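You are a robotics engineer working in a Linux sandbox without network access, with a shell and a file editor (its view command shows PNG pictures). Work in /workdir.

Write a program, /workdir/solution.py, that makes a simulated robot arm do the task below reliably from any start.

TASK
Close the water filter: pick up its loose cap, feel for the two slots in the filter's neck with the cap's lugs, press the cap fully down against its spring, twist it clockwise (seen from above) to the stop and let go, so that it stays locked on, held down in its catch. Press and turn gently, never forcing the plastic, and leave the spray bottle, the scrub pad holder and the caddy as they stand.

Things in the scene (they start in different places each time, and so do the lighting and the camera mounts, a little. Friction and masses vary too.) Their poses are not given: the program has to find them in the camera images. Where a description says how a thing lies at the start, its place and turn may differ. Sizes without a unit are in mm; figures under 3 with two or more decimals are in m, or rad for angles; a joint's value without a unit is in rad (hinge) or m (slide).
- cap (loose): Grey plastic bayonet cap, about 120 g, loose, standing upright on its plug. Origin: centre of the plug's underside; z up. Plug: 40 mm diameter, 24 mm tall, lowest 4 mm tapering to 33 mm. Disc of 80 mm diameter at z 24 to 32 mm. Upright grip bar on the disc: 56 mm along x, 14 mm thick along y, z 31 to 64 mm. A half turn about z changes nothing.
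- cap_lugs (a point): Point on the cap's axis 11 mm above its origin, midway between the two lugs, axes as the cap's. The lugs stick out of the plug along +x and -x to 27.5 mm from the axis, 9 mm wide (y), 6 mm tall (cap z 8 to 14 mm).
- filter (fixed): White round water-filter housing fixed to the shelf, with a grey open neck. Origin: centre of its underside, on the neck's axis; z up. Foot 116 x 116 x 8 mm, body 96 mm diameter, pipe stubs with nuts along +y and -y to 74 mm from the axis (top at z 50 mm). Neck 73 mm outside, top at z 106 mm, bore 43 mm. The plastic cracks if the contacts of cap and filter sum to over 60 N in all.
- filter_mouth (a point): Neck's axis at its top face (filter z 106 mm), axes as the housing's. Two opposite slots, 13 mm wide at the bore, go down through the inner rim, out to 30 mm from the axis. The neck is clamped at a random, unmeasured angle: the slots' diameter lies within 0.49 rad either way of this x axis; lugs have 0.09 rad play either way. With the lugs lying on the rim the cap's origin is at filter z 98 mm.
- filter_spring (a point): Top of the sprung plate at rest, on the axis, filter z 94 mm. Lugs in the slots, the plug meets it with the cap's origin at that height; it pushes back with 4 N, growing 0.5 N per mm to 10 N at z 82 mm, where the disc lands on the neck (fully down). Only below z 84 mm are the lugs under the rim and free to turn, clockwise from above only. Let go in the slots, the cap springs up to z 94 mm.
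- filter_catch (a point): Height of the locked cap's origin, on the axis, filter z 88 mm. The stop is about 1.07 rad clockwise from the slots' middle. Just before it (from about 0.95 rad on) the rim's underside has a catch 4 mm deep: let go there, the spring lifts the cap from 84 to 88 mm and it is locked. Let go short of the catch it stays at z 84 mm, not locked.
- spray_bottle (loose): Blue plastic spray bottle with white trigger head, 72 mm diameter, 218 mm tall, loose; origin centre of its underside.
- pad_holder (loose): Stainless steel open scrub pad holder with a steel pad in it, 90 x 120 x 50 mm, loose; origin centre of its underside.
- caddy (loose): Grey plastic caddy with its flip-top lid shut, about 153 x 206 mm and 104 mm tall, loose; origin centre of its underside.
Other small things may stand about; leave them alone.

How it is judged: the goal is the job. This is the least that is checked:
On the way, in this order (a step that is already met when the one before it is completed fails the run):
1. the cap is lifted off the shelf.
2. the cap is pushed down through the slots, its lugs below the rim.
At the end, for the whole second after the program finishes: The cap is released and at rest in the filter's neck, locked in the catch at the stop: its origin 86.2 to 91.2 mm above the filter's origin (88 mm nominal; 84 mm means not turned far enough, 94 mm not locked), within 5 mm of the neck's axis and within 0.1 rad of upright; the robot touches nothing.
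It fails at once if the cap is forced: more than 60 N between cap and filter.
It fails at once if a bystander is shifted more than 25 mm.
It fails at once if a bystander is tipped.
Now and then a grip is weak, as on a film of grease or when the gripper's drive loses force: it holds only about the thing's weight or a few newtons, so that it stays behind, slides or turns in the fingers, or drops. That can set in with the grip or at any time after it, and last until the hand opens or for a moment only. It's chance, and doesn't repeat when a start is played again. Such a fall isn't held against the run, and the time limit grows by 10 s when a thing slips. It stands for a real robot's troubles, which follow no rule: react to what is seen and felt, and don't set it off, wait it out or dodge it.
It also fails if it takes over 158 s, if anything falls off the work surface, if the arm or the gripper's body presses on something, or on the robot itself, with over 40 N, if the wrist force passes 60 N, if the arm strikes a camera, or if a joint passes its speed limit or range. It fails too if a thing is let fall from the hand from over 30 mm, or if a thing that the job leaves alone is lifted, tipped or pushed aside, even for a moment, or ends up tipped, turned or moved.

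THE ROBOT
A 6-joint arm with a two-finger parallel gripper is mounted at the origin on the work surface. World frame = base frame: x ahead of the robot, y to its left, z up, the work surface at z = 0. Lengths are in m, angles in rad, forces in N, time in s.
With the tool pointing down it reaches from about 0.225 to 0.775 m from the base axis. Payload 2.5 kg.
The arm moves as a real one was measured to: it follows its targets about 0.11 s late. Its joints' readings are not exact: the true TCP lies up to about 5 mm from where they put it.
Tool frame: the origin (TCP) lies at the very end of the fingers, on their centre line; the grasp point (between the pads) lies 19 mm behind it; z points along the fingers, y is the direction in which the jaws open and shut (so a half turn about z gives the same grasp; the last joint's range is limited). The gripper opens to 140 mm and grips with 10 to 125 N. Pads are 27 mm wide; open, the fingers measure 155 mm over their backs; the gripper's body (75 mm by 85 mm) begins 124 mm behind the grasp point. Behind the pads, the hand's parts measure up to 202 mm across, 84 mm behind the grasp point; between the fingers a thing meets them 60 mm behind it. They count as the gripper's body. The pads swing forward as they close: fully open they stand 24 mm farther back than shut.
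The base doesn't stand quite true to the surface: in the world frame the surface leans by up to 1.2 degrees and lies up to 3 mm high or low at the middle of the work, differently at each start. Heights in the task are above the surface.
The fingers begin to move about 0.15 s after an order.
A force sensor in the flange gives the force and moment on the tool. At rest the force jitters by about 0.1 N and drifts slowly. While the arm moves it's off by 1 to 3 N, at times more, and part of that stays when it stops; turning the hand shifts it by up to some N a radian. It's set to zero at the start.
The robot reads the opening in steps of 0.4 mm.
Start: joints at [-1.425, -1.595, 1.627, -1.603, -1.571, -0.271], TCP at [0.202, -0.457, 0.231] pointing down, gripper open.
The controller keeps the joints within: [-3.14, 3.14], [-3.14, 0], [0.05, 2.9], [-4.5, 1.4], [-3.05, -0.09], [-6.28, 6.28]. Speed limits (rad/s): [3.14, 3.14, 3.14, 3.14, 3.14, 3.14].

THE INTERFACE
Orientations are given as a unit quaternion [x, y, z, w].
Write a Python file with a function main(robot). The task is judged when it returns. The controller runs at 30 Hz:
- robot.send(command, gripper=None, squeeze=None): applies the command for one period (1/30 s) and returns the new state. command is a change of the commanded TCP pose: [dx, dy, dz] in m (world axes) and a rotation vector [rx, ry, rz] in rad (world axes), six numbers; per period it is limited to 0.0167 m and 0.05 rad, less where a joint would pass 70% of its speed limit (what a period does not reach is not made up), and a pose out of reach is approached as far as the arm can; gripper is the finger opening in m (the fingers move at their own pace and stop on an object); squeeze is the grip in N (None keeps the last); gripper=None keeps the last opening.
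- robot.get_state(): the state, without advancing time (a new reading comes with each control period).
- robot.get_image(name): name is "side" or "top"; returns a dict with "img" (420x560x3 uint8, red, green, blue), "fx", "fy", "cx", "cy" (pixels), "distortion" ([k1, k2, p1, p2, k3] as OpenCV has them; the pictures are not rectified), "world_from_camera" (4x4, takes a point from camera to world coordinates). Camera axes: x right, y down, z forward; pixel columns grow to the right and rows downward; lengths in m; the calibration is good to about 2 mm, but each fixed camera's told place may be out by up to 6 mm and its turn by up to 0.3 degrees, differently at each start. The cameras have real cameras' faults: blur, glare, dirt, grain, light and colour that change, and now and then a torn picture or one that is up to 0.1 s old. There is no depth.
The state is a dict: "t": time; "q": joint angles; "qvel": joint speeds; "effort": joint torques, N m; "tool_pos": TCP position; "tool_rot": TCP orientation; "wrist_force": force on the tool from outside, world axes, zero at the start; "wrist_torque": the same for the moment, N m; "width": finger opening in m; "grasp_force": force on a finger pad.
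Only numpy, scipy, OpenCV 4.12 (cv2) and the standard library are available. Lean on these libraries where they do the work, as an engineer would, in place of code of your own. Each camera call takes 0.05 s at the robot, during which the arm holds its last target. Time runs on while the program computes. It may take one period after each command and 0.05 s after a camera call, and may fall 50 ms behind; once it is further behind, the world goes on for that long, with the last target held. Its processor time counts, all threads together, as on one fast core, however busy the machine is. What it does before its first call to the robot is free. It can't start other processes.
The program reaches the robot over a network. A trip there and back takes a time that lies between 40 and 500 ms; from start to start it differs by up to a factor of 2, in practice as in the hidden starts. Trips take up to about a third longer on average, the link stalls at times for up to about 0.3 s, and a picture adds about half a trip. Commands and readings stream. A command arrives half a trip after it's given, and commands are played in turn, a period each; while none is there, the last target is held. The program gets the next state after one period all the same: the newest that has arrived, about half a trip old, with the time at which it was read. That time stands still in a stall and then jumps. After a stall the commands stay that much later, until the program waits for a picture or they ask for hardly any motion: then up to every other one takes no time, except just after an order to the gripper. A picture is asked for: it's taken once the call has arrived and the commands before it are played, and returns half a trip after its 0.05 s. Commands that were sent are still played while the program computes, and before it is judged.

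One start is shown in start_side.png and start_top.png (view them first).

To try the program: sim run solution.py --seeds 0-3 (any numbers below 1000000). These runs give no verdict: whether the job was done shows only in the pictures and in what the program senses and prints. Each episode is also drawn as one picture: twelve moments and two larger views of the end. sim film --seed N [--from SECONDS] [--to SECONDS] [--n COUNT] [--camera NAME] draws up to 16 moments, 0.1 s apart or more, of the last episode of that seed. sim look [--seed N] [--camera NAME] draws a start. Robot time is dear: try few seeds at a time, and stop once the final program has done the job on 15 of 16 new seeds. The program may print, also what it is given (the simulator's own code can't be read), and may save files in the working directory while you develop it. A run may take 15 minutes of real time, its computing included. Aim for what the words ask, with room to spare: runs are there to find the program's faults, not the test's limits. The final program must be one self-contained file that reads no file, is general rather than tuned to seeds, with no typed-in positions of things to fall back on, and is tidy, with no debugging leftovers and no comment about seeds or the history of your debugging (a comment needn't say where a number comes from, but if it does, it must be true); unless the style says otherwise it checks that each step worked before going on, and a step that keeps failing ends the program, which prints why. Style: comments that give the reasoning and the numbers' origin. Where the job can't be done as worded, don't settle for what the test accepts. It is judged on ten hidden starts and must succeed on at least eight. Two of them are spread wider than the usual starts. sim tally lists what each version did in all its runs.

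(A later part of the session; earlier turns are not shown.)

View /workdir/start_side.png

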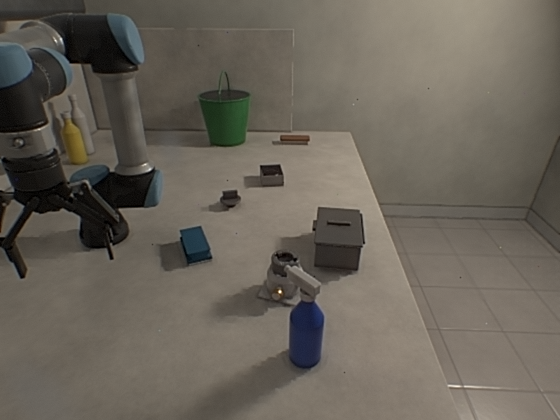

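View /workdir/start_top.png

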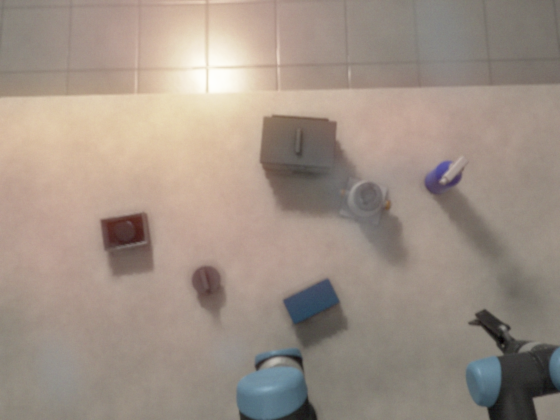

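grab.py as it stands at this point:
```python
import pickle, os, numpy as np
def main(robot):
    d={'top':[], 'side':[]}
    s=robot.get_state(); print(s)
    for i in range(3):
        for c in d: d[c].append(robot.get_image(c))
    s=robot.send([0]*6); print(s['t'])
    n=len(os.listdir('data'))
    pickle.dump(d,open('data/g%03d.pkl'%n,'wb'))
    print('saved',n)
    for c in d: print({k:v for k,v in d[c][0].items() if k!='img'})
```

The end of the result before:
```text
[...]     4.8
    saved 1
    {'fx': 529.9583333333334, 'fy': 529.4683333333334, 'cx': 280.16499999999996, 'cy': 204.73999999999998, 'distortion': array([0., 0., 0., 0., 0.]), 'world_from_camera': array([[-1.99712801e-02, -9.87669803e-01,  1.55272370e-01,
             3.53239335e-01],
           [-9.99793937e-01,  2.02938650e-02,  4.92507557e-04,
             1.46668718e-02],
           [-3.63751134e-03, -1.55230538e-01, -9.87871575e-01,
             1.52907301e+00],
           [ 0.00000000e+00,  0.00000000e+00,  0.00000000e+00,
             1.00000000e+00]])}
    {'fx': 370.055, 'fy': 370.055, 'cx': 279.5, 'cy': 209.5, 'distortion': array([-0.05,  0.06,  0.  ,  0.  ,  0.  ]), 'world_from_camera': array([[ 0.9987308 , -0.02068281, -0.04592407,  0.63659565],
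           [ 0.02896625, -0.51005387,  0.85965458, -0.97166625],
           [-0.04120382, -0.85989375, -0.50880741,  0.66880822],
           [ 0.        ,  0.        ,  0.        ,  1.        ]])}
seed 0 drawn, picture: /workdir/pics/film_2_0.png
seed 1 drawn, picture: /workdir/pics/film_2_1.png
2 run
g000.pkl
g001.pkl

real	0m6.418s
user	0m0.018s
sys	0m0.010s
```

```bash
cd /workdir; cat > grab.py <<'E'
import pickle, os, numpy as np
def main(robot):
    d={'top':[], 'side':[]}
    for i in range(2):
        for c in d: d[c].append(robot.get_image(c))
    s=robot.send([0]*6)
    n=len(os.listdir('data'))
    pickle.dump(d,open('data/g%03d.pkl'%n,'wb'))
    print('saved',n,s['t'])
E
sim run grab.py --seeds 2-19 | grep -E "saved|ran"; cat > mont.py <<'E'
import pickle,glob,cv2,numpy as np
fs=sorted(glob.glob('data/g*.pkl'))
for c in('top','side'):
  ims=[pickle.load(open(f,'rb'))[c][0]['img'][:,:,::-1] for f in fs]
  for k in range(0,len(ims),12):
    x=ims[k:k+12]; x+= [x[0]*0]*(12-len(x))
    cv2.imwrite(f'pics/m_{c}{k//12}.png',np.vstack([np.hstack(x[i:i+3]) for i in range(0,12,3)]))
E
python3 mont.py
```

View /workdir/pics/m_top0.png

View /workdir/pics/m_side0.png

```text
seed 2: ran (4.08 s)
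    saved 2 2.3583
seed 3: ran (4.99 s)
    saved 3 3.1333
seed 4: ran (4.01 s)
    saved 5 2.3417
seed 5: ran (4.15 s)
    saved 4 2.4333
seed 6: ran (4.79 s)
    saved 6 2.9917
seed 7: ran (4.04 s)
    saved 7 2.3667
seed 8: ran (3.93 s)
    saved 8 2.15
seed 9: ran (4.45 s)
    saved 9 2.7083
seed 10: ran (4.87 s)
    saved 11 3.0417
seed 11: ran (4.59 s)
    saved 10 2.7917
seed 12: ran (4.98 s)
    saved 12 3.1667
seed 13: ran (4.95 s)
    saved 13 3.1417
seed 14: ran (4.43 s)
    saved 14 2.6917
seed 15: ran (5.05 s)
    saved 15 3.1583
seed 16: ran (3.7 s)
    saved 16 2.0583
seed 17: ran (4.3 s)
    saved 17 2.575
seed 18: ran (4.53 s)
    saved 18 2.75
seed 19: ran (5.13 s)
    saved 19 3.25
```

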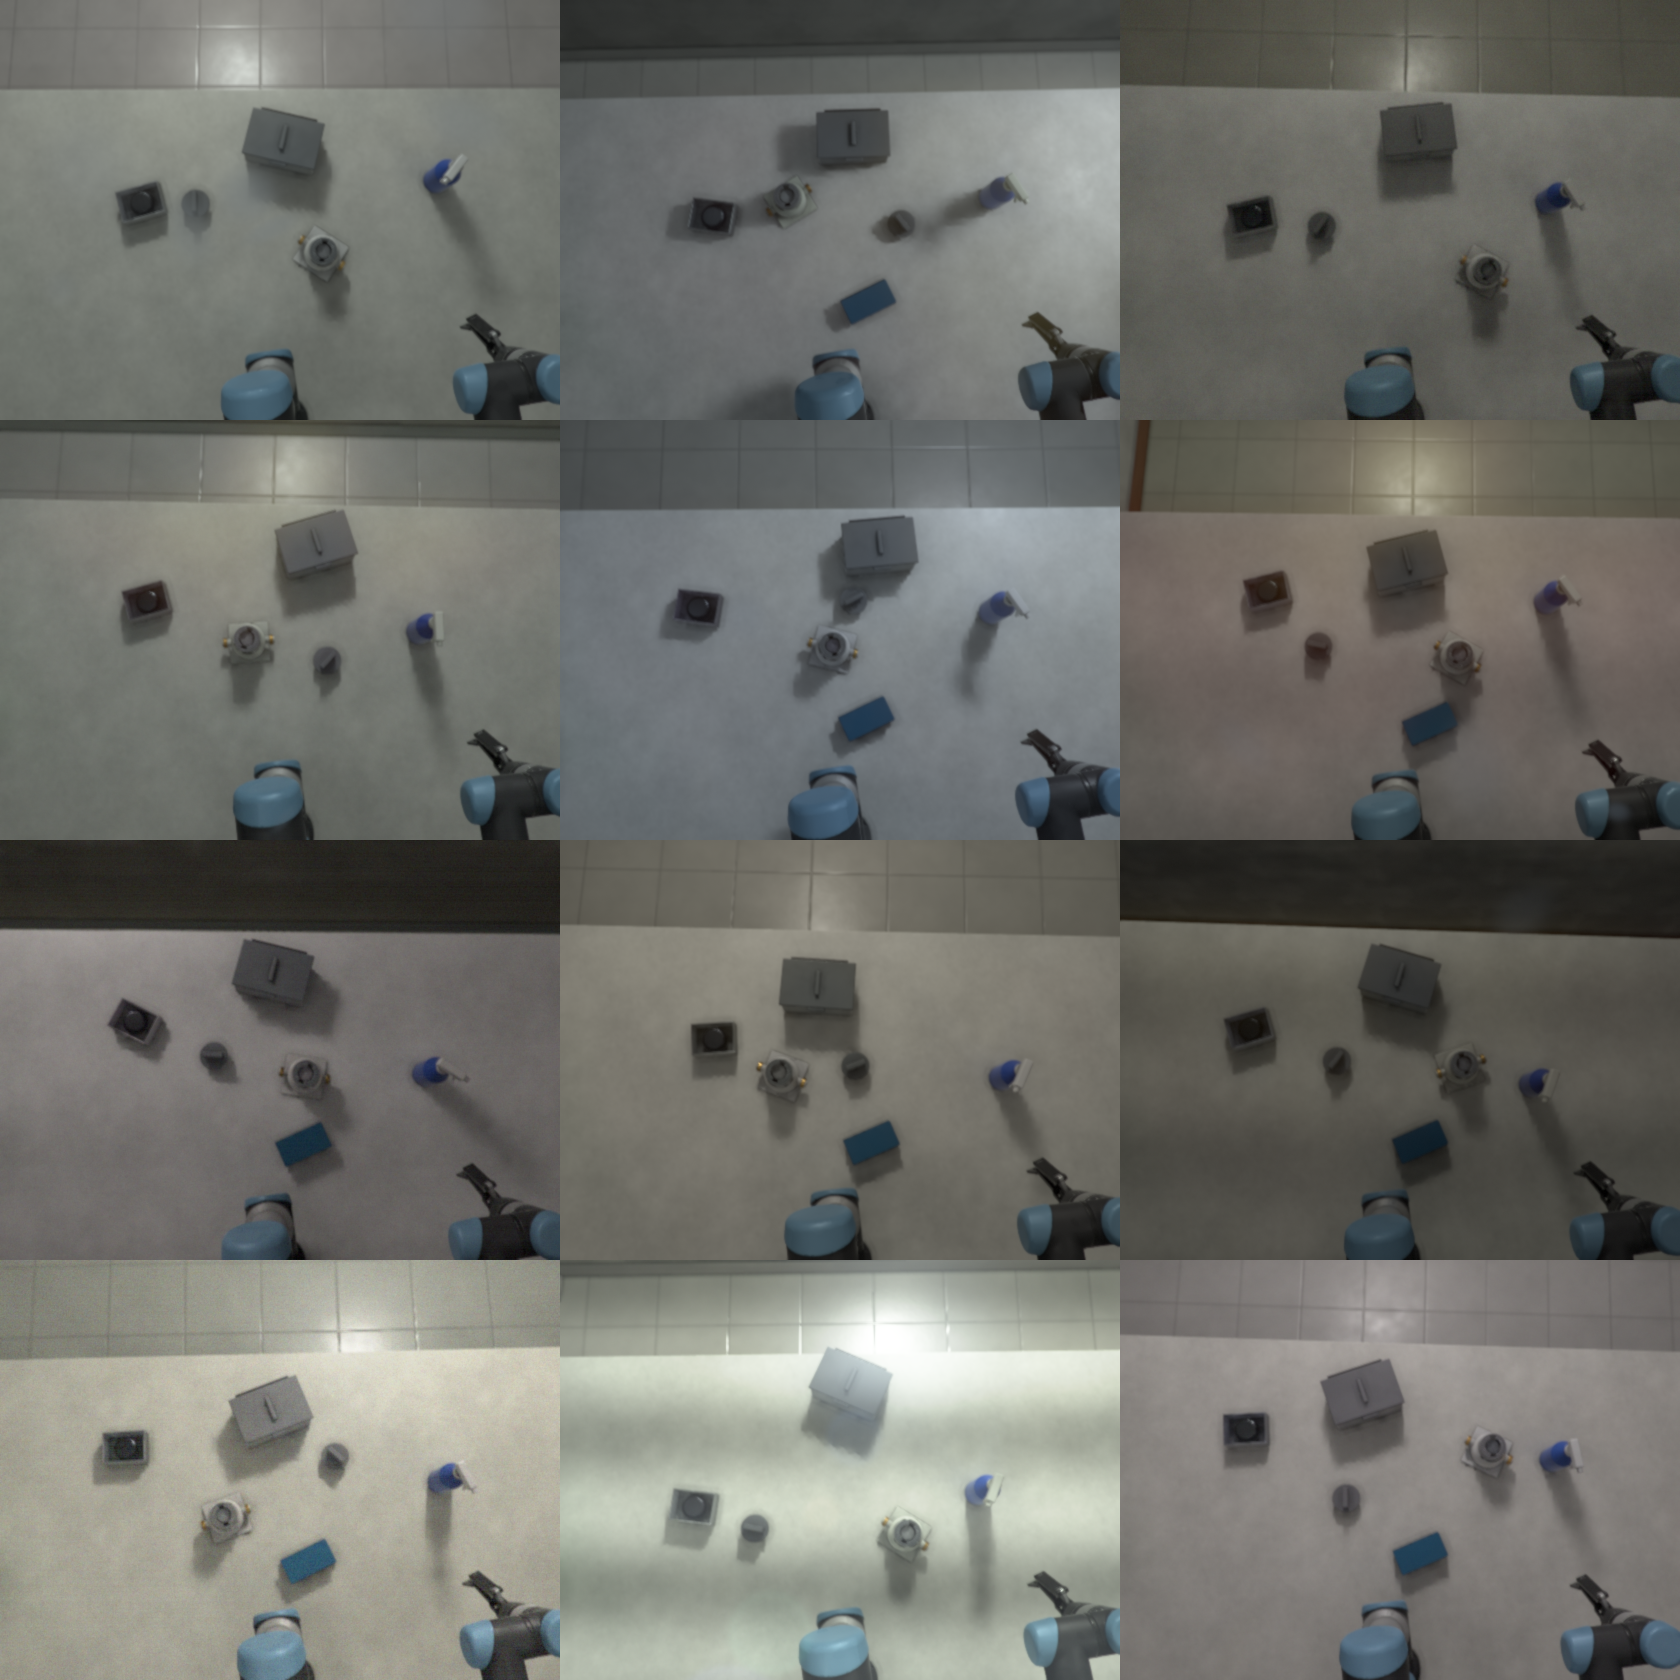

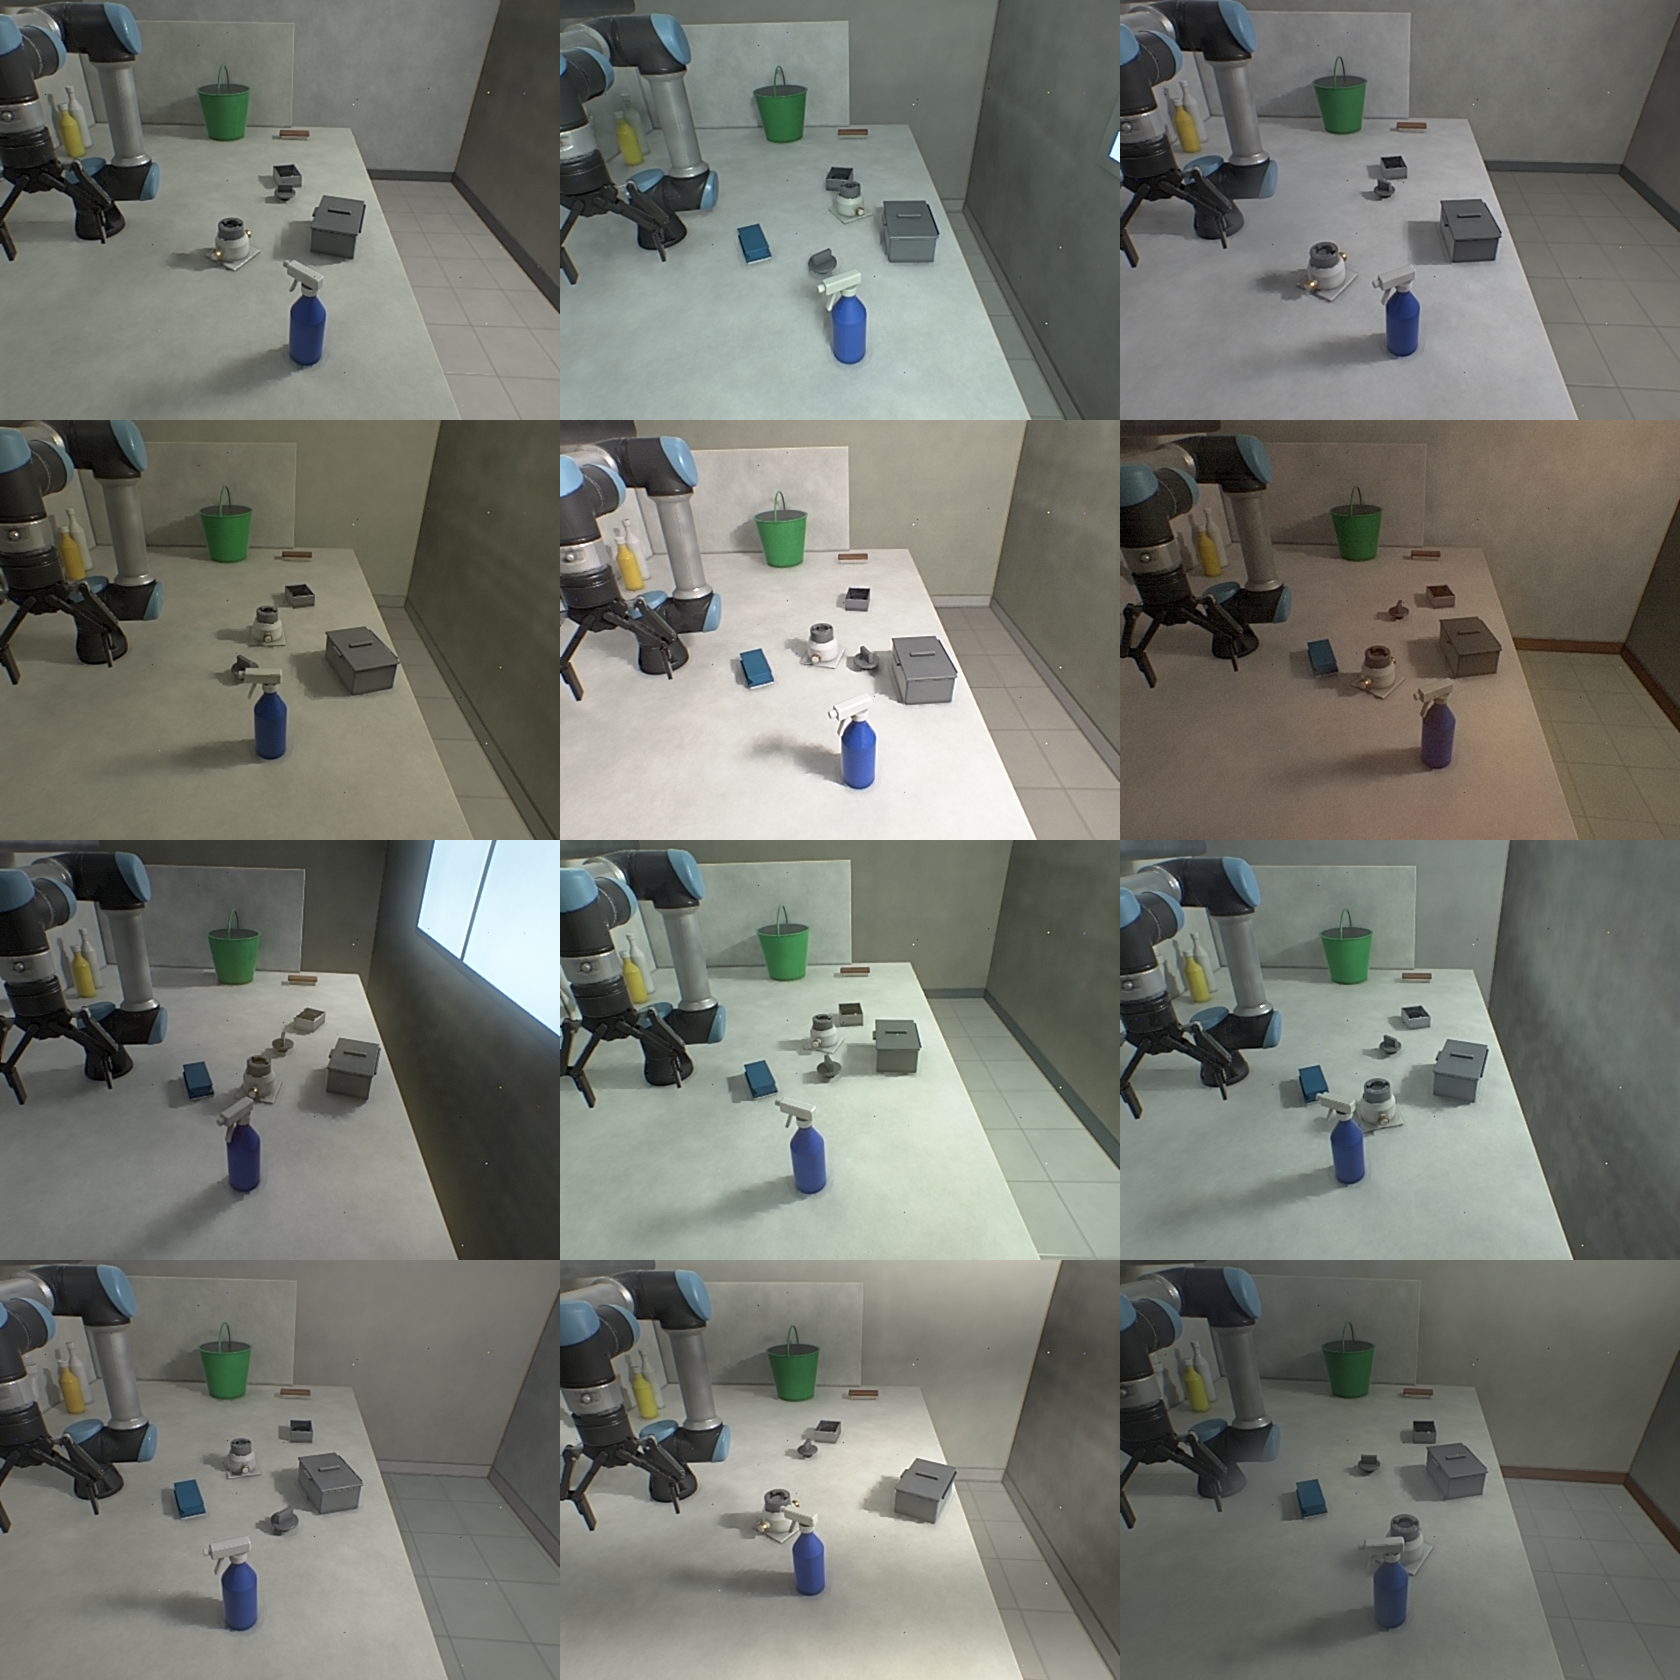

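```bash
cd /workdir; cat > zoom.py <<'E'
import pickle,glob,cv2,numpy as np
fs=sorted(glob.glob('data/g*.pkl'))
F=[(323,252),(228,198),(367,270),(247,218),(272,228),(338,235),(305,234),(222,233),(343,225),(226,257),(346,272),(370,188)]
C=[(196,204),(341,223),(202,225),(327,240),(292,180),(198,225),(214,215),(295,225),(217,220),(335,196),(195,268),(226,238)]
def proj(c,P):
    T=np.linalg.inv(c['world_from_camera']);K=np.array([[c['fx'],0,c['cx']],[0,c['fy'],c['cy']],[0,0,1]])
    return cv2.projectPoints(np.array([P],float),cv2.Rodrigues(T[:3,:3])[0],T[:3,3],K,c['distortion'])[0].ravel()
def back(c,uv,z):
    T=c['world_from_camera'];d=T[:3,:3]@[(uv[0]-c['cx'])/c['fx'],(uv[1]-c['cy'])/c['fy'],1];return T[:3,3]+d*(z-T[2,3])/d[2]
def crop(ims,uv,r):
    im=np.mean([i['img'] for i in ims],0).astype('f4')
    x=cv2.getRectSubPix(im,(2*r,2*r),tuple(float(round(u))+.5 for u in uv));x=(x-x.min())/(x.max()-x.min())*255
    return cv2.resize(x[:,:,::-1],(240,240),interpolation=cv2.INTER_CUBIC).clip(0,255).astype('u1')
rows=[]
for f,a,b in zip(fs,F,C):
    d=pickle.load(open(f,'rb'));t=d['top'][0];s=d['side'][0]
    P=back(t,a,.1);Q=back(t,b,.035);print(P.round(3),Q.round(3))
    rows.append(np.hstack([crop(d['top'],a,36),crop(d['side'],proj(s,P-[0,0,.04]),36),crop(d['top'],b,24),crop(d['side'],proj(s,Q),24)]))
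cv2.imwrite('pics/z.png',np.hstack([np.vstack(rows[:6]),np.vstack(rows[6:])]))
E
python3 zoom.py
```

View /workdir/pics/z.png

```text
[ 0.453 -0.114  0.1  ] [0.596 0.236 0.035]
[0.599 0.158 0.1  ] [ 0.532 -0.156  0.035]
[ 0.41  -0.235  0.1  ] [0.534 0.221 0.035]
[0.52  0.112 0.1  ] [ 0.472 -0.11   0.035]
[0.507 0.024 0.1  ] [ 0.652 -0.034  0.035]
[ 0.5  -0.14  0.1 ] [0.531 0.252 0.035]
[ 0.507 -0.072  0.1  ] [0.563 0.183 0.035]
[0.495 0.175 0.1  ] [ 0.531 -0.02   0.035]
[ 0.528 -0.178  0.1  ] [0.541 0.168 0.035]
[0.451 0.157 0.1  ] [ 0.621 -0.152  0.035]
[ 0.389 -0.154  0.1  ] [0.405 0.262 0.035]
[ 0.612 -0.25   0.1  ] [0.469 0.148 0.035]
```

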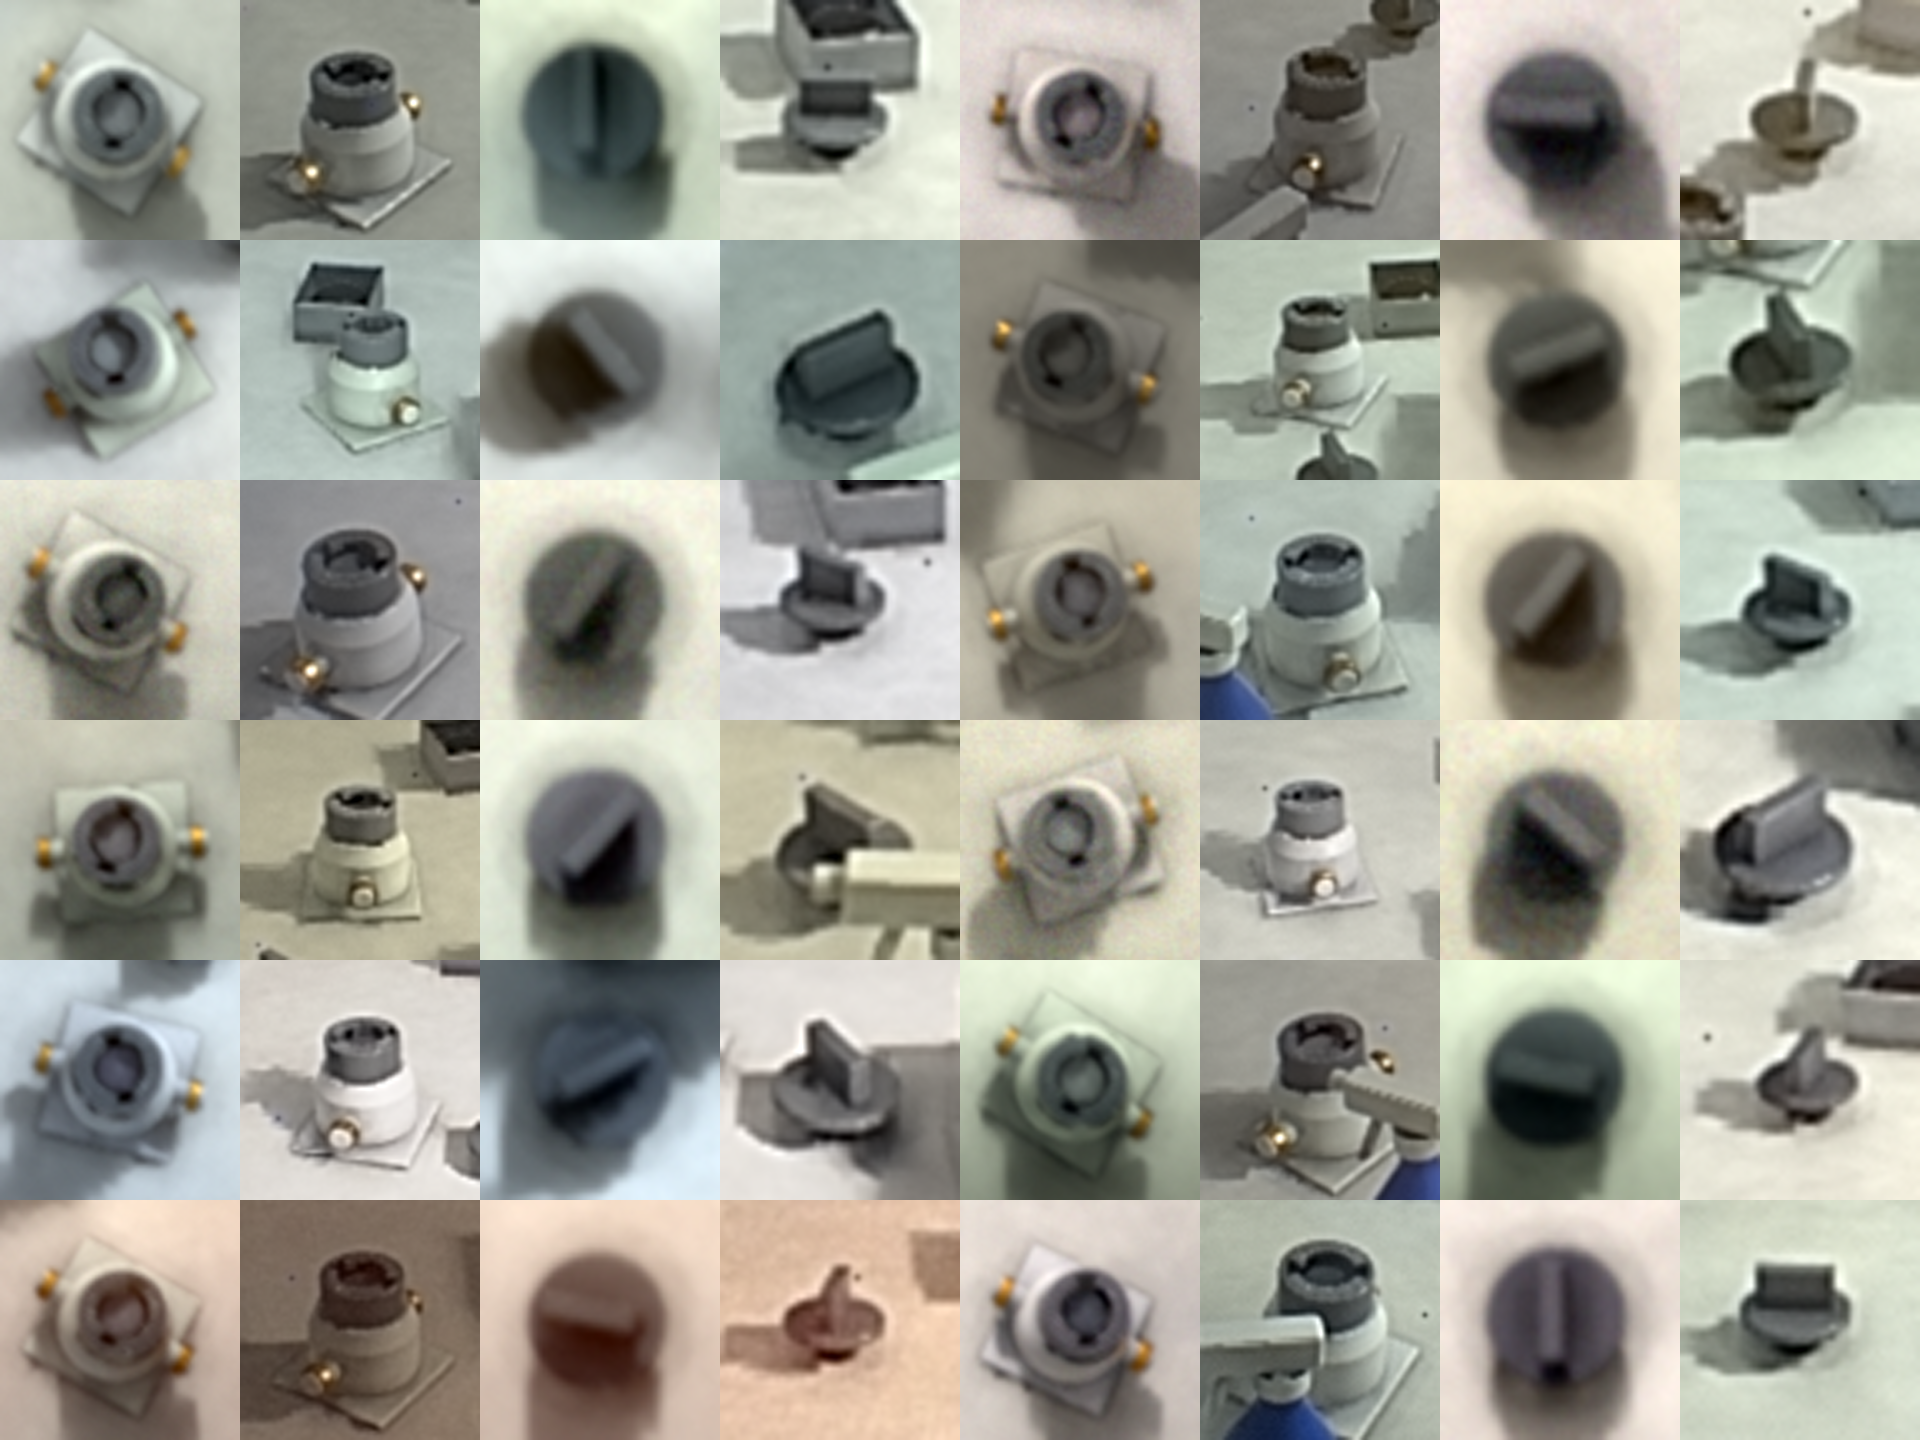

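```bash
cd /workdir; cat > vis.py <<'E'
import cv2
import numpy as np
from scipy import ndimage, optimize

DISC_R, DISC_TOP, BAR_TOP = 0.040, 0.032, 0.064
NECK_R, NECK_TOP = 0.0365, 0.106

def unit(a):
    return np.stack([np.cos(a), np.sin(a)], -1)

class View:
    def __init__(self, shots):
        s = shots[0]
        stack = np.array([k["img"] for k in shots], np.float32)
        rgb = np.median(stack, axis=0)
        self.log = np.log(rgb + 8.0)
        self.grey = np.log(rgb.mean(2) + 8.0)
        self.yellow = self.log[..., :2].mean(2) - self.log[..., 2]
        self.s = s
        self.R, self.eye = s["world_from_camera"][:3, :3], s["world_from_camera"][:3, 3]

    def pixels(self, pts):
        c = (pts - self.eye) @ self.R
        x, y = c[..., 0] / c[..., 2], c[..., 1] / c[..., 2]
        k1, k2 = self.s["distortion"][:2]
        r2 = x * x + y * y
        k = 1 + r2 * (k1 + k2 * r2)
        return np.stack([self.s["fx"] * k * x + self.s["cx"], self.s["fy"] * k * y + self.s["cy"]], -1)

    def sample(self, img, xy, z):
        uv = self.pixels(np.concatenate([xy, np.broadcast_to(z, xy.shape[:-1])[..., None]], -1))
        return ndimage.map_coordinates(img, [uv[..., 1], uv[..., 0]], order=1, mode="nearest")

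STEP=0.002
GRID = np.stack(np.meshgrid(np.arange(0.15, 0.85, STEP), np.arange(-0.6, 0.6, STEP), indexing="ij"), -1)
ANG = np.linspace(0, 2*np.pi, 72, endpoint=False)

def dark_circles(view, radius, z, count=8):
    g = cv2.GaussianBlur(view.sample(view.grey, GRID, z), (0, 0), 1.0)
    gx, gy = np.gradient(g)
    norm = np.hypot(gx, gy) + 0.015
    n = int(radius / STEP) + 3
    kx, ky = np.mgrid[-n:n + 1, -n:n + 1].astype(np.float32)
    r = np.hypot(kx, ky) + 1e-6
    ring = np.exp(-0.5 * (r - radius / STEP) ** 2)
    ring /= ring.sum()
    score = cv2.filter2D(gx / norm, -1, ring * kx / r) + cv2.filter2D(gy / norm, -1, ring * ky / r)
    peaks = np.argwhere(score == ndimage.maximum_filter(score, 15))
    peaks = sorted(peaks, key=lambda p: -score[tuple(p)])[:count]
    return [(GRID[tuple(p)], score[tuple(p)]) for p in peaks]

def fit_outline(view, xy, radius, z_top, z_bottom):
    u = unit(ANG)
    d = np.arange(-0.008, 0.0081, 0.0005)
    for _ in range(3):
        z = np.where(u @ (view.eye[:2] - xy) > 0, z_bottom, z_top)[:, None]
        rays = view.sample(view.grey, xy + u[:, None] * (radius + d)[:, None], z)
        slope = ndimage.gaussian_filter1d(rays, 2.5, axis=1, order=1, mode="nearest")
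        edge, w = d[slope.argmax(1)], slope.max(1).clip(0)
        w = np.minimum(w / (np.median(w) + 1e-9), 1)
        fit = optimize.least_squares(lambda p: w * (u @ p[:2] + p[2] - edge), np.zeros(3), loss="cauchy", f_scale=0.0007)
        xy = xy + fit.x[:2]
    return xy, fit.x[2], np.mean(np.abs(u @ fit.x[:2] + fit.x[2] - edge) < 0.0015)

YAWS = np.linspace(0, np.pi, 180, endpoint=False)
def strip(view, img, xy, z, along, across):
    a, c = (m.ravel() for m in np.meshgrid(along, across))
    pts = xy + unit(YAWS)[:, None] * a[:, None] + unit(YAWS + np.pi / 2)[:, None] * c[:, None]
    return view.sample(img, pts, z).mean(1)

def nuts(view, xy):
    ends = [strip(view, view.yellow, xy, 0.038, s*np.array([0.064, 0.068]), [-0.004, 0, 0.004]) for s in (1, -1)]
    both = np.minimum(*ends) - np.median(ends)
    return YAWS[both.argmax()], both.max()

def slots(view, xy):
    r = np.array([0.023, 0.025, 0.027])
    return strip(view, view.grey, xy, NECK_TOP, np.r_[r, -r], np.linspace(-0.005, 0.005, 5))

def bar(view, xy):
    al = np.linspace(-0.022, 0.022, 12)
    mid = strip(view, view.grey, xy, BAR_TOP, al, [-0.004,0, 0.004])
    side = strip(view, view.grey, xy, BAR_TOP, al, [-0.012,-0.010,0.010, 0.012])
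    return mid - side
E
cat > tv.py <<'E'
import pickle,glob
from vis import *
np.set_printoptions(precision=3,suppress=True)
for f in sorted(glob.glob('data/g*.pkl')):
    d=pickle.load(open(f,'rb')); v=View(d['top']); print(f)
    for xy,s in dark_circles(v,NECK_R,.1,4):
        p,dr,q=fit_outline(v,xy,NECK_R,.106,.082); y,n=nuts(v,p); sl=slots(v,p)
        print('  F',p,'s %.2f dr %.1f q %.2f nuts %.2f yaw %.2f slot %.2f depth %.2f'%(s,dr*1e3,q,n,(y%np.pi)-np.pi/2,(YAWS[sl.argmin()]+np.pi/2)%np.pi-np.pi/2,np.median(sl)-sl.min()))
    for xy,s in dark_circles(v,DISC_R,.03,4):
        p,dr,q=fit_outline(v,xy,DISC_R,.032,.024); b=bar(v,p)
        print('  C',p,'s %.2f dr %.1f q %.2f bar %.2f yaw %.2f'%(s,dr*1e3,q,b.max(),YAWS[b.argmax()]))
E
python3 tv.py
```

```text
data/g000.pkl
  F [ 0.453 -0.114] s 0.78 dr 0.9 q 0.83 nuts 0.35 yaw -0.58 slot -0.21 depth 0.47
  F [0.597 0.377] s 0.73 dr 0.1 q 0.42 nuts 0.01 yaw -1.29 slot 0.98 depth 0.03
  F [ 0.646 -0.43 ] s 0.57 dr 0.1 q 0.54 nuts 0.00 yaw -0.12 slot -0.40 depth 0.14
  F [0.593 0.399] s 0.56 dr 1.1 q 0.35 nuts 0.01 yaw -1.45 slot 0.35 depth 0.04
  C [ 0.458 -0.119] s 0.79 dr -0.3 q 0.78 bar 0.18 yaw 2.41
  C [0.613 0.384] s 0.74 dr 2.1 q 0.31 bar 0.05 yaw 2.09
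  C [0.599 0.239] s 0.60 dr -0.2 q 0.68 bar 0.08 yaw 0.07
  C [ 0.644 -0.449] s 0.56 dr -2.1 q 0.38 bar 0.20 yaw 2.53
data/g001.pkl
  F [ 0.523 -0.149] s 0.79 dr -0.4 q 0.92 nuts 0.00 yaw -0.09 slot -0.38 depth 0.02
  F [0.555 0.356] s 0.76 dr 2.6 q 0.47 nuts 0.00 yaw -1.20 slot 0.17 depth 0.10
  F [ 0.508 -0.114] s 0.73 dr -0.9 q 0.43 nuts 0.00 yaw 0.73 slot -1.05 depth 0.04
  F [0.603 0.162] s 0.72 dr 1.2 q 0.75 nuts 0.38 yaw 0.52 slot 0.07 depth 0.34
  C [ 0.531 -0.156] s 0.78 dr -1.2 q 0.93 bar 0.24 yaw 0.65
  C [0.565 0.372] s 0.77 dr 2.3 q 0.50 bar 0.05 yaw 1.59
  C [0.615 0.169] s 0.73 dr 0.2 q 0.68 bar 0.15 yaw 0.58
  C [ 0.516 -0.119] s 0.73 dr -1.1 q 0.54 bar -0.01 yaw 1.57
data/g002.pkl
  F [ 0.407 -0.235] s 0.76 dr 0.4 q 0.76 nuts 0.41 yaw -0.52 slot -0.38 depth 0.38
  F [ 0.621 -0.437] s 0.76 dr -5.1 q 0.71 nuts 0.01 yaw 0.82 slot 0.70 depth 0.12
  F [0.524 0.214] s 0.75 dr -0.4 q 0.78 nuts 0.01 yaw 0.44 slot 0.02 depth 0.16
  F [0.553 0.395] s 0.72 dr 0.7 q 0.44 nuts 0.01 yaw 0.02 slot 1.31 depth 0.18
  C [ 0.411 -0.247] s 0.78 dr -0.6 q 0.69 bar 0.09 yaw 2.09
  C [0.532 0.224] s 0.76 dr -1.0 q 0.81 bar 0.24 yaw 2.58
  C [0.564 0.414] s 0.74 dr 2.9 q 0.44 bar 0.13 yaw 2.27
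  C [ 0.633 -0.457] s 0.70 dr -5.0 q 0.83 bar 0.08 yaw 0.82
data/g003.pkl
  F [0.625 0.385] s 0.72 dr 2.9 q 0.32 nuts 0.00 yaw -0.93 slot 1.29 depth 0.18
  F [ 0.465 -0.104] s 0.71 dr 0.6 q 0.81 nuts 0.00 yaw 1.52 slot -0.09 depth 0.16
  F [0.516 0.113] s 0.70 dr 0.9 q 0.89 nuts 0.33 yaw 0.10 slot -0.28 depth 0.28
  F [ 0.548 -0.355] s 0.69 dr -2.7 q 0.51 nuts 0.00 yaw -0.21 slot -1.48 depth 0.12
  C [ 0.471 -0.11 ] s 0.74 dr -0.5 q 0.78 bar 0.24 yaw 2.44
  C [0.641 0.403] s 0.73 dr 2.5 q 0.35 bar 0.17 yaw 1.94
  C [0.525 0.119] s 0.73 dr -0.0 q 0.85 bar 0.14 yaw 2.30
  C [ 0.557 -0.372] s 0.70 dr -2.7 q 0.57 bar -0.01 yaw 3.09
data/g004.pkl
  F [0.512 0.025] s 0.77 dr 0.7 q 0.74 nuts 0.34 yaw -0.24 slot 0.16 depth 0.35
  F [ 0.62  -0.441] s 0.75 dr -3.1 q 0.42 nuts -0.00 yaw 0.00 slot 0.98 depth 0.07
  F [0.627 0.38 ] s 0.69 dr 3.7 q 0.50 nuts 0.00 yaw -1.38 slot 0.63 depth 0.12
  F [ 0.599 -0.415] s 0.56 dr 1.1 q 0.51 nuts 0.00 yaw -0.38 slot -0.98 depth 0.04
  C [0.52  0.026] s 0.77 dr -0.3 q 0.72 bar 0.17 yaw 0.75
  C [0.641 0.398] s 0.71 dr 3.1 q 0.44 bar 0.08 yaw 1.83
  C [ 0.635 -0.463] s 0.68 dr -4.5 q 0.68 bar 0.02 yaw 0.28
  C [ 0.611 -0.436] s 0.56 dr 1.6 q 0.39 bar -0.02 yaw 1.47
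data/g005.pkl
  F [0.521 0.242] s 0.80 dr -0.5 q 0.90 nuts 0.01 yaw -1.50 slot 0.61 depth 0.04
  F [ 0.499 -0.143] s 0.73 dr 1.1 q 0.75 nuts 0.39 yaw -0.49 slot -0.58 depth 0.17
  F [ 0.678 -0.411] s 0.73 dr -5.1 q 0.78 nuts 0.01 yaw -1.34 slot 0.87 depth 0.08
  F [0.482 0.244] s 0.65 dr -0.8 q 0.39 nuts 0.00 yaw -1.48 slot -0.26 depth 0.05
  C [0.529 0.253] s 0.80 dr -1.3 q 0.93 bar 0.19 yaw 1.38
  C [ 0.506 -0.15 ] s 0.77 dr 0.1 q 0.76 bar 0.14 yaw 2.02
  C [ 0.692 -0.431] s 0.67 dr -4.8 q 0.81 bar 0.04 yaw 1.12
  C [0.488 0.254] s 0.65 dr -2.2 q 0.44 bar 0.02 yaw 1.47
data/g006.pkl
  F [0.554 0.176] s 0.82 dr 0.1 q 0.88 nuts 0.00 yaw -0.02 slot 0.84 depth 0.07
  F [ 0.507 -0.074] s 0.78 dr 0.7 q 0.78 nuts 0.38 yaw -0.14 slot -0.51 depth 0.39
  F [0.519 0.152] s 0.67 dr -0.5 q 0.53 nuts 0.00 yaw 0.58 slot 0.63 depth 0.11
  F [ 0.514 -0.398] s 0.62 dr -2.3 q 0.44 nuts 0.01 yaw 0.58 slot 1.29 depth 0.12
  C [0.562 0.184] s 0.81 dr -0.9 q 0.89 bar 0.24 yaw 1.54
  C [ 0.513 -0.077] s 0.77 dr -0.8 q 0.75 bar 0.16 yaw 0.07
  C [0.661 0.42 ] s 0.68 dr 1.9 q 0.40 bar 0.12 yaw 2.97
  C [0.525 0.16 ] s 0.67 dr -1.6 q 0.51 bar 0.04 yaw 2.08
data/g007.pkl
  F [ 0.52 -0.02] s 0.81 dr -0.3 q 0.83 nuts 0.01 yaw -1.15 slot -0.45 depth 0.06
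  F [0.494 0.183] s 0.76 dr 0.7 q 0.83 nuts 0.19 yaw -0.28 slot -0.37 depth 0.32
  F [ 0.478 -0.027] s 0.70 dr 0.5 q 0.56 nuts 0.00 yaw -0.59 slot 0.26 depth 0.07
  F [0.59 0.36] s 0.65 dr 3.4 q 0.33 nuts 0.00 yaw -0.84 slot 1.40 depth 0.09
  C [ 0.53 -0.02] s 0.80 dr -1.3 q 0.86 bar 0.26 yaw 1.97
  C [0.503 0.193] s 0.77 dr -0.5 q 0.67 bar 0.12 yaw 2.23
  C [ 0.487 -0.027] s 0.70 dr -1.0 q 0.51 bar 0.06 yaw 1.75
  C [0.603 0.377] s 0.68 dr 4.0 q 0.39 bar 0.04 yaw 2.58
data/g008.pkl
  F [0.532 0.163] s 0.77 dr 0.2 q 0.79 nuts 0.01 yaw -1.36 slot 0.00 depth 0.09
  F [0.621 0.404] s 0.77 dr -0.7 q 0.32 nuts 0.01 yaw -0.37 slot 1.55 depth 0.11
  F [ 0.481 -0.363] s 0.69 dr -5.4 q 0.75 nuts 0.00 yaw 0.07 slot 1.38 depth 0.12
  F [ 0.529 -0.18 ] s 0.67 dr 0.7 q 0.86 nuts 0.34 yaw 0.31 slot 0.28 depth 0.35
  C [0.539 0.17 ] s 0.77 dr -0.9 q 0.82 bar 0.27 yaw 2.55
  C [0.633 0.413] s 0.76 dr 2.8 q 0.42 bar 0.06 yaw 2.16
  C [ 0.536 -0.19 ] s 0.71 dr 0.0 q 0.79 bar 0.16 yaw 0.89
  C [0.492 0.163] s 0.64 dr -1.6 q 0.38 bar 0.09 yaw 1.54
data/g009.pkl
  F [ 0.609 -0.143] s 0.77 dr 0.7 q 0.68 nuts 0.00 yaw -0.72 slot -0.03 depth 0.07
  F [ 0.549 -0.461] s 0.74 dr -4.1 q 0.57 nuts 0.01 yaw 1.55 slot 0.61 depth 0.13
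  F [0.656 0.424] s 0.71 dr 1.2 q 0.38 nuts 0.02 yaw -1.31 slot 1.20 depth 0.14
  F [ 0.574 -0.131] s 0.71 dr -1.3 q 0.46 nuts 0.01 yaw -0.17 slot -0.73 depth 0.06
  C [ 0.622 -0.152] s 0.77 dr -0.8 q 0.76 bar 0.26 yaw 0.79
  C [0.669 0.443] s 0.75 dr 1.5 q 0.42 bar 0.10 yaw 1.76
  C [ 0.583 -0.139] s 0.70 dr -1.9 q 0.40 bar 0.01 yaw 0.47
  C [ 0.557 -0.483] s 0.69 dr -4.6 q 0.76 bar 0.05 yaw 0.82
data/g010.pkl
  F [0.402 0.253] s 0.81 dr -0.6 q 0.94 nuts 0.00 yaw -0.66 slot 0.63 depth 0.02
  F [ 0.384 -0.157] s 0.72 dr 0.4 q 0.68 nuts 0.23 yaw -0.56 slot -0.47 depth 0.27
  F [0.461 0.411] s 0.70 dr 1.8 q 0.50 nuts -0.00 yaw -1.12 slot 0.47 depth 0.02
  F [0.362 0.261] s 0.58 dr -1.1 q 0.44 nuts 0.00 yaw 0.30 slot -0.23 depth 0.04
  C [0.405 0.264] s 0.81 dr -1.4 q 0.99 bar 0.16 yaw 1.36
  C [0.469 0.43 ] s 0.73 dr 1.8 q 0.47 bar 0.02 yaw 2.37
  C [ 0.387 -0.165] s 0.72 dr -1.0 q 0.65 bar 0.12 yaw 2.09
  C [0.362 0.273] s 0.60 dr -1.4 q 0.42 bar 0.09 yaw 1.29
data/g011.pkl
  F [ 0.613 -0.255] s 0.75 dr 0.7 q 0.82 nuts 0.40 yaw -0.44 slot -0.03 depth 0.20
  F [ 0.602 -0.444] s 0.64 dr -5.4 q 0.57 nuts 0.01 yaw 1.06 slot 0.63 depth 0.15
  F [0.465 0.141] s 0.64 dr 1.2 q 0.67 nuts 0.00 yaw 0.96 slot -0.02 depth 0.08
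  F [0.653 0.418] s 0.62 dr 2.7 q 0.44 nuts 0.00 yaw -1.38 slot 1.48 depth 0.17
  C [ 0.624 -0.266] s 0.78 dr -0.1 q 0.86 bar 0.07 yaw 0.49
  C [0.469 0.148] s 0.70 dr 0.1 q 0.68 bar 0.15 yaw 0.05
  C [0.666 0.437] s 0.65 dr 2.6 q 0.42 bar 0.08 yaw 2.13
  C [ 0.594 -0.443] s 0.64 dr -0.7 q 0.43 bar 0.01 yaw 2.93
data/g012.pkl
  F [ 0.575 -0.124] s 0.81 dr -0.1 q 0.78 nuts 0.00 yaw 0.28 slot -0.52 depth 0.08
  F [0.553 0.384] s 0.80 dr -3.3 q 0.58 nuts 0.00 yaw -1.22 slot 0.14 depth 0.10
  F [0.57  0.176] s 0.76 dr -0.5 q 0.58 nuts 0.39 yaw -0.40 slot -0.03 depth 0.36
  F [ 0.544 -0.094] s 0.71 dr -1.3 q 0.47 nuts 0.00 yaw -0.79 slot -1.01 depth 0.11
  C [ 0.587 -0.132] s 0.81 dr -1.2 q 0.90 bar 0.31 yaw 0.17
  C [0.571 0.397] s 0.79 dr 2.9 q 0.43 bar 0.06 yaw 1.73
  C [0.582 0.182] s 0.76 dr -0.9 q 0.56 bar 0.19 yaw 0.42
  C [ 0.554 -0.1  ] s 0.70 dr -2.4 q 0.43 bar 0.04 yaw 0.77
data/g013.pkl
  F [0.62  0.385] s 0.79 dr 3.0 q 0.40 nuts 0.01 yaw 0.66 slot 0.89 depth 0.05
  F [0.407 0.21 ] s 0.76 dr -0.5 q 0.62 nuts 0.35 yaw -0.24 slot 0.16 depth 0.39
  F [ 0.56  -0.345] s 0.67 dr -2.6 q 0.47 nuts 0.01 yaw -0.03 slot -1.48 depth 0.06
  F [ 0.583 -0.006] s 0.66 dr 1.0 q 0.71 nuts 0.01 yaw -0.68 slot -0.59 depth 0.10
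  C [0.633 0.405] s 0.80 dr 0.8 q 0.42 bar 0.03 yaw 0.82
  C [0.409 0.22 ] s 0.76 dr -1.3 q 0.60 bar 0.18 yaw 0.79
  C [ 0.593 -0.006] s 0.72 dr -0.2 q 0.69 bar 0.10 yaw 2.60
  C [ 0.567 -0.362] s 0.68 dr -2.5 q 0.44 bar -0.02 yaw 0.03
data/g014.pkl
  F [ 0.604 -0.212] s 0.77 dr -1.3 q 0.53 nuts 0.00 yaw -1.33 slot -0.17 depth 0.05
  F [ 0.639 -0.401] s 0.74 dr -5.1 q 0.60 nuts 0.00 yaw 0.12 slot 0.59 depth 0.08
  F [0.631 0.225] s 0.73 dr 0.7 q 0.75 nuts 0.39 yaw 0.44 slot 0.49 depth 0.39
  F [0.559 0.367] s 0.71 dr 1.9 q 0.53 nuts 0.01 yaw -1.31 slot 0.24 depth 0.09
  C [ 0.616 -0.223] s 0.76 dr -2.3 q 0.64 bar 0.00 yaw 1.12
  C [0.646 0.235] s 0.75 dr -0.4 q 0.74 bar 0.18 yaw 1.08
  C [ 0.648 -0.238] s 0.74 dr -0.8 q 0.74 bar 0.20 yaw 0.73
  C [0.57  0.383] s 0.72 dr 1.8 q 0.50 bar 0.07 yaw 1.99
data/g015.pkl
  F [0.45  0.398] s 0.86 dr -4.9 q 0.76 nuts 0.00 yaw 1.41 slot -0.12 depth 0.08
  F [0.485 0.141] s 0.80 dr -0.0 q 0.79 nuts 0.00 yaw 1.41 slot -1.41 depth 0.05
  F [ 0.612 -0.177] s 0.76 dr 0.2 q 0.81 nuts 0.36 yaw -0.54 slot -0.12 depth 0.24
  F [ 0.583 -0.391] s 0.74 dr -3.2 q 0.58 nuts 0.00 yaw 0.91 slot 0.89 depth 0.07
  C [0.456 0.417] s 0.83 dr -4.9 q 0.72 bar 0.04 yaw 2.60
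  C [0.493 0.148] s 0.81 dr -1.0 q 0.83 bar 0.27 yaw 1.15
  C [ 0.625 -0.185] s 0.78 dr -0.1 q 0.67 bar 0.19 yaw 0.51
  C [ 0.596 -0.411] s 0.67 dr -4.6 q 0.67 bar 0.03 yaw 0.72
data/g016.pkl
  F [0.653 0.429] s 0.79 dr 0.1 q 0.44 nuts 0.01 yaw 0.59 slot 0.82 depth 0.09
  F [0.548 0.007] s 0.73 dr 0.8 q 0.82 nuts 0.40 yaw -0.19 slot 0.07 depth 0.38
  F [ 0.552 -0.392] s 0.69 dr -4.2 q 0.58 nuts 0.01 yaw 0.19 slot 0.38 depth 0.20
  F [ 0.581 -0.173] s 0.61 dr 1.1 q 0.78 nuts 0.01 yaw 0.56 slot -0.70 depth 0.09
  C [0.666 0.449] s 0.78 dr 0.4 q 0.46 bar 0.07 yaw 1.71
  C [0.558 0.007] s 0.74 dr -0.3 q 0.74 bar 0.19 yaw 0.68
  C [ 0.593 -0.182] s 0.68 dr -0.2 q 0.76 bar 0.19 yaw 2.18
  C [ 0.57  -0.163] s 0.61 dr -1.1 q 0.40 bar 0.02 yaw 2.71
data/g017.pkl
  F [0.45  0.076] s 0.85 dr 0.2 q 0.97 nuts 0.00 yaw -1.19 slot -0.03 depth 0.10
  F [ 0.637 -0.207] s 0.74 dr 0.4 q 0.88 nuts 0.38 yaw -0.12 slot -0.63 depth 0.38
  F [0.414 0.065] s 0.67 dr -0.7 q 0.33 nuts 0.00 yaw 1.08 slot 0.17 depth 0.11
  F [0.622 0.357] s 0.63 dr 0.1 q 0.38 nuts 0.00 yaw -0.35 slot 0.98 depth 0.08
  C [0.455 0.08 ] s 0.84 dr -1.2 q 0.99 bar 0.28 yaw 2.46
  C [ 0.65  -0.218] s 0.75 dr 0.0 q 0.72 bar 0.14 yaw 1.95
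  C [0.635 0.368] s 0.66 dr -0.5 q 0.33 bar 0.07 yaw 2.30
  C [0.415 0.068] s 0.64 dr -3.9 q 0.47 bar 0.08 yaw 1.83
data/g018.pkl
  F [ 0.477 -0.112] s 0.80 dr -0.1 q 0.92 nuts 0.00 yaw -0.58 slot 0.10 depth 0.05
  F [ 0.5   -0.348] s 0.77 dr -4.0 q 0.54 nuts 0.00 yaw -0.56 slot 1.26 depth 0.15
  F [0.584 0.138] s 0.70 dr 0.1 q 0.75 nuts 0.30 yaw -0.49 slot -0.93 depth 0.25
  F [ 0.438 -0.095] s 0.69 dr 0.6 q 0.44 nuts 0.00 yaw -0.68 slot -0.49 depth 0.08
  C [ 0.484 -0.117] s 0.80 dr -1.1 q 0.92 bar 0.29 yaw 0.89
  C [ 0.513 -0.369] s 0.78 dr 1.5 q 0.28 bar -0.02 yaw 1.50
  C [0.649 0.407] s 0.74 dr 2.9 q 0.42 bar 0.07 yaw 1.82
  C [0.597 0.145] s 0.71 dr -0.6 q 0.78 bar 0.12 yaw 1.78
data/g019.pkl
  F [0.533 0.19 ] s 0.77 dr -1.2 q 0.74 nuts 0.29 yaw -0.45 slot -0.16 depth 0.49
  F [ 0.502 -0.001] s 0.73 dr 0.7 q 0.74 nuts 0.00 yaw -0.87 slot 0.02 depth 0.18
  F [0.625 0.392] s 0.67 dr 1.0 q 0.47 nuts 0.00 yaw 0.61 slot 1.33 depth 0.10
  F [ 0.608 -0.358] s 0.66 dr -0.4 q 0.61 nuts 0.00 yaw -0.21 slot -1.40 depth 0.13
  C [ 0.51  -0.001] s 0.76 dr -0.9 q 0.76 bar 0.21 yaw 2.65
  C [0.541 0.2  ] s 0.75 dr -1.5 q 0.71 bar 0.13 yaw 2.34
  C [0.638 0.411] s 0.69 dr 1.3 q 0.44 bar 0.02 yaw 2.32
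  C [ 0.62  -0.375] s 0.68 dr -0.2 q 0.61 bar -0.00 yaw 0.12
```

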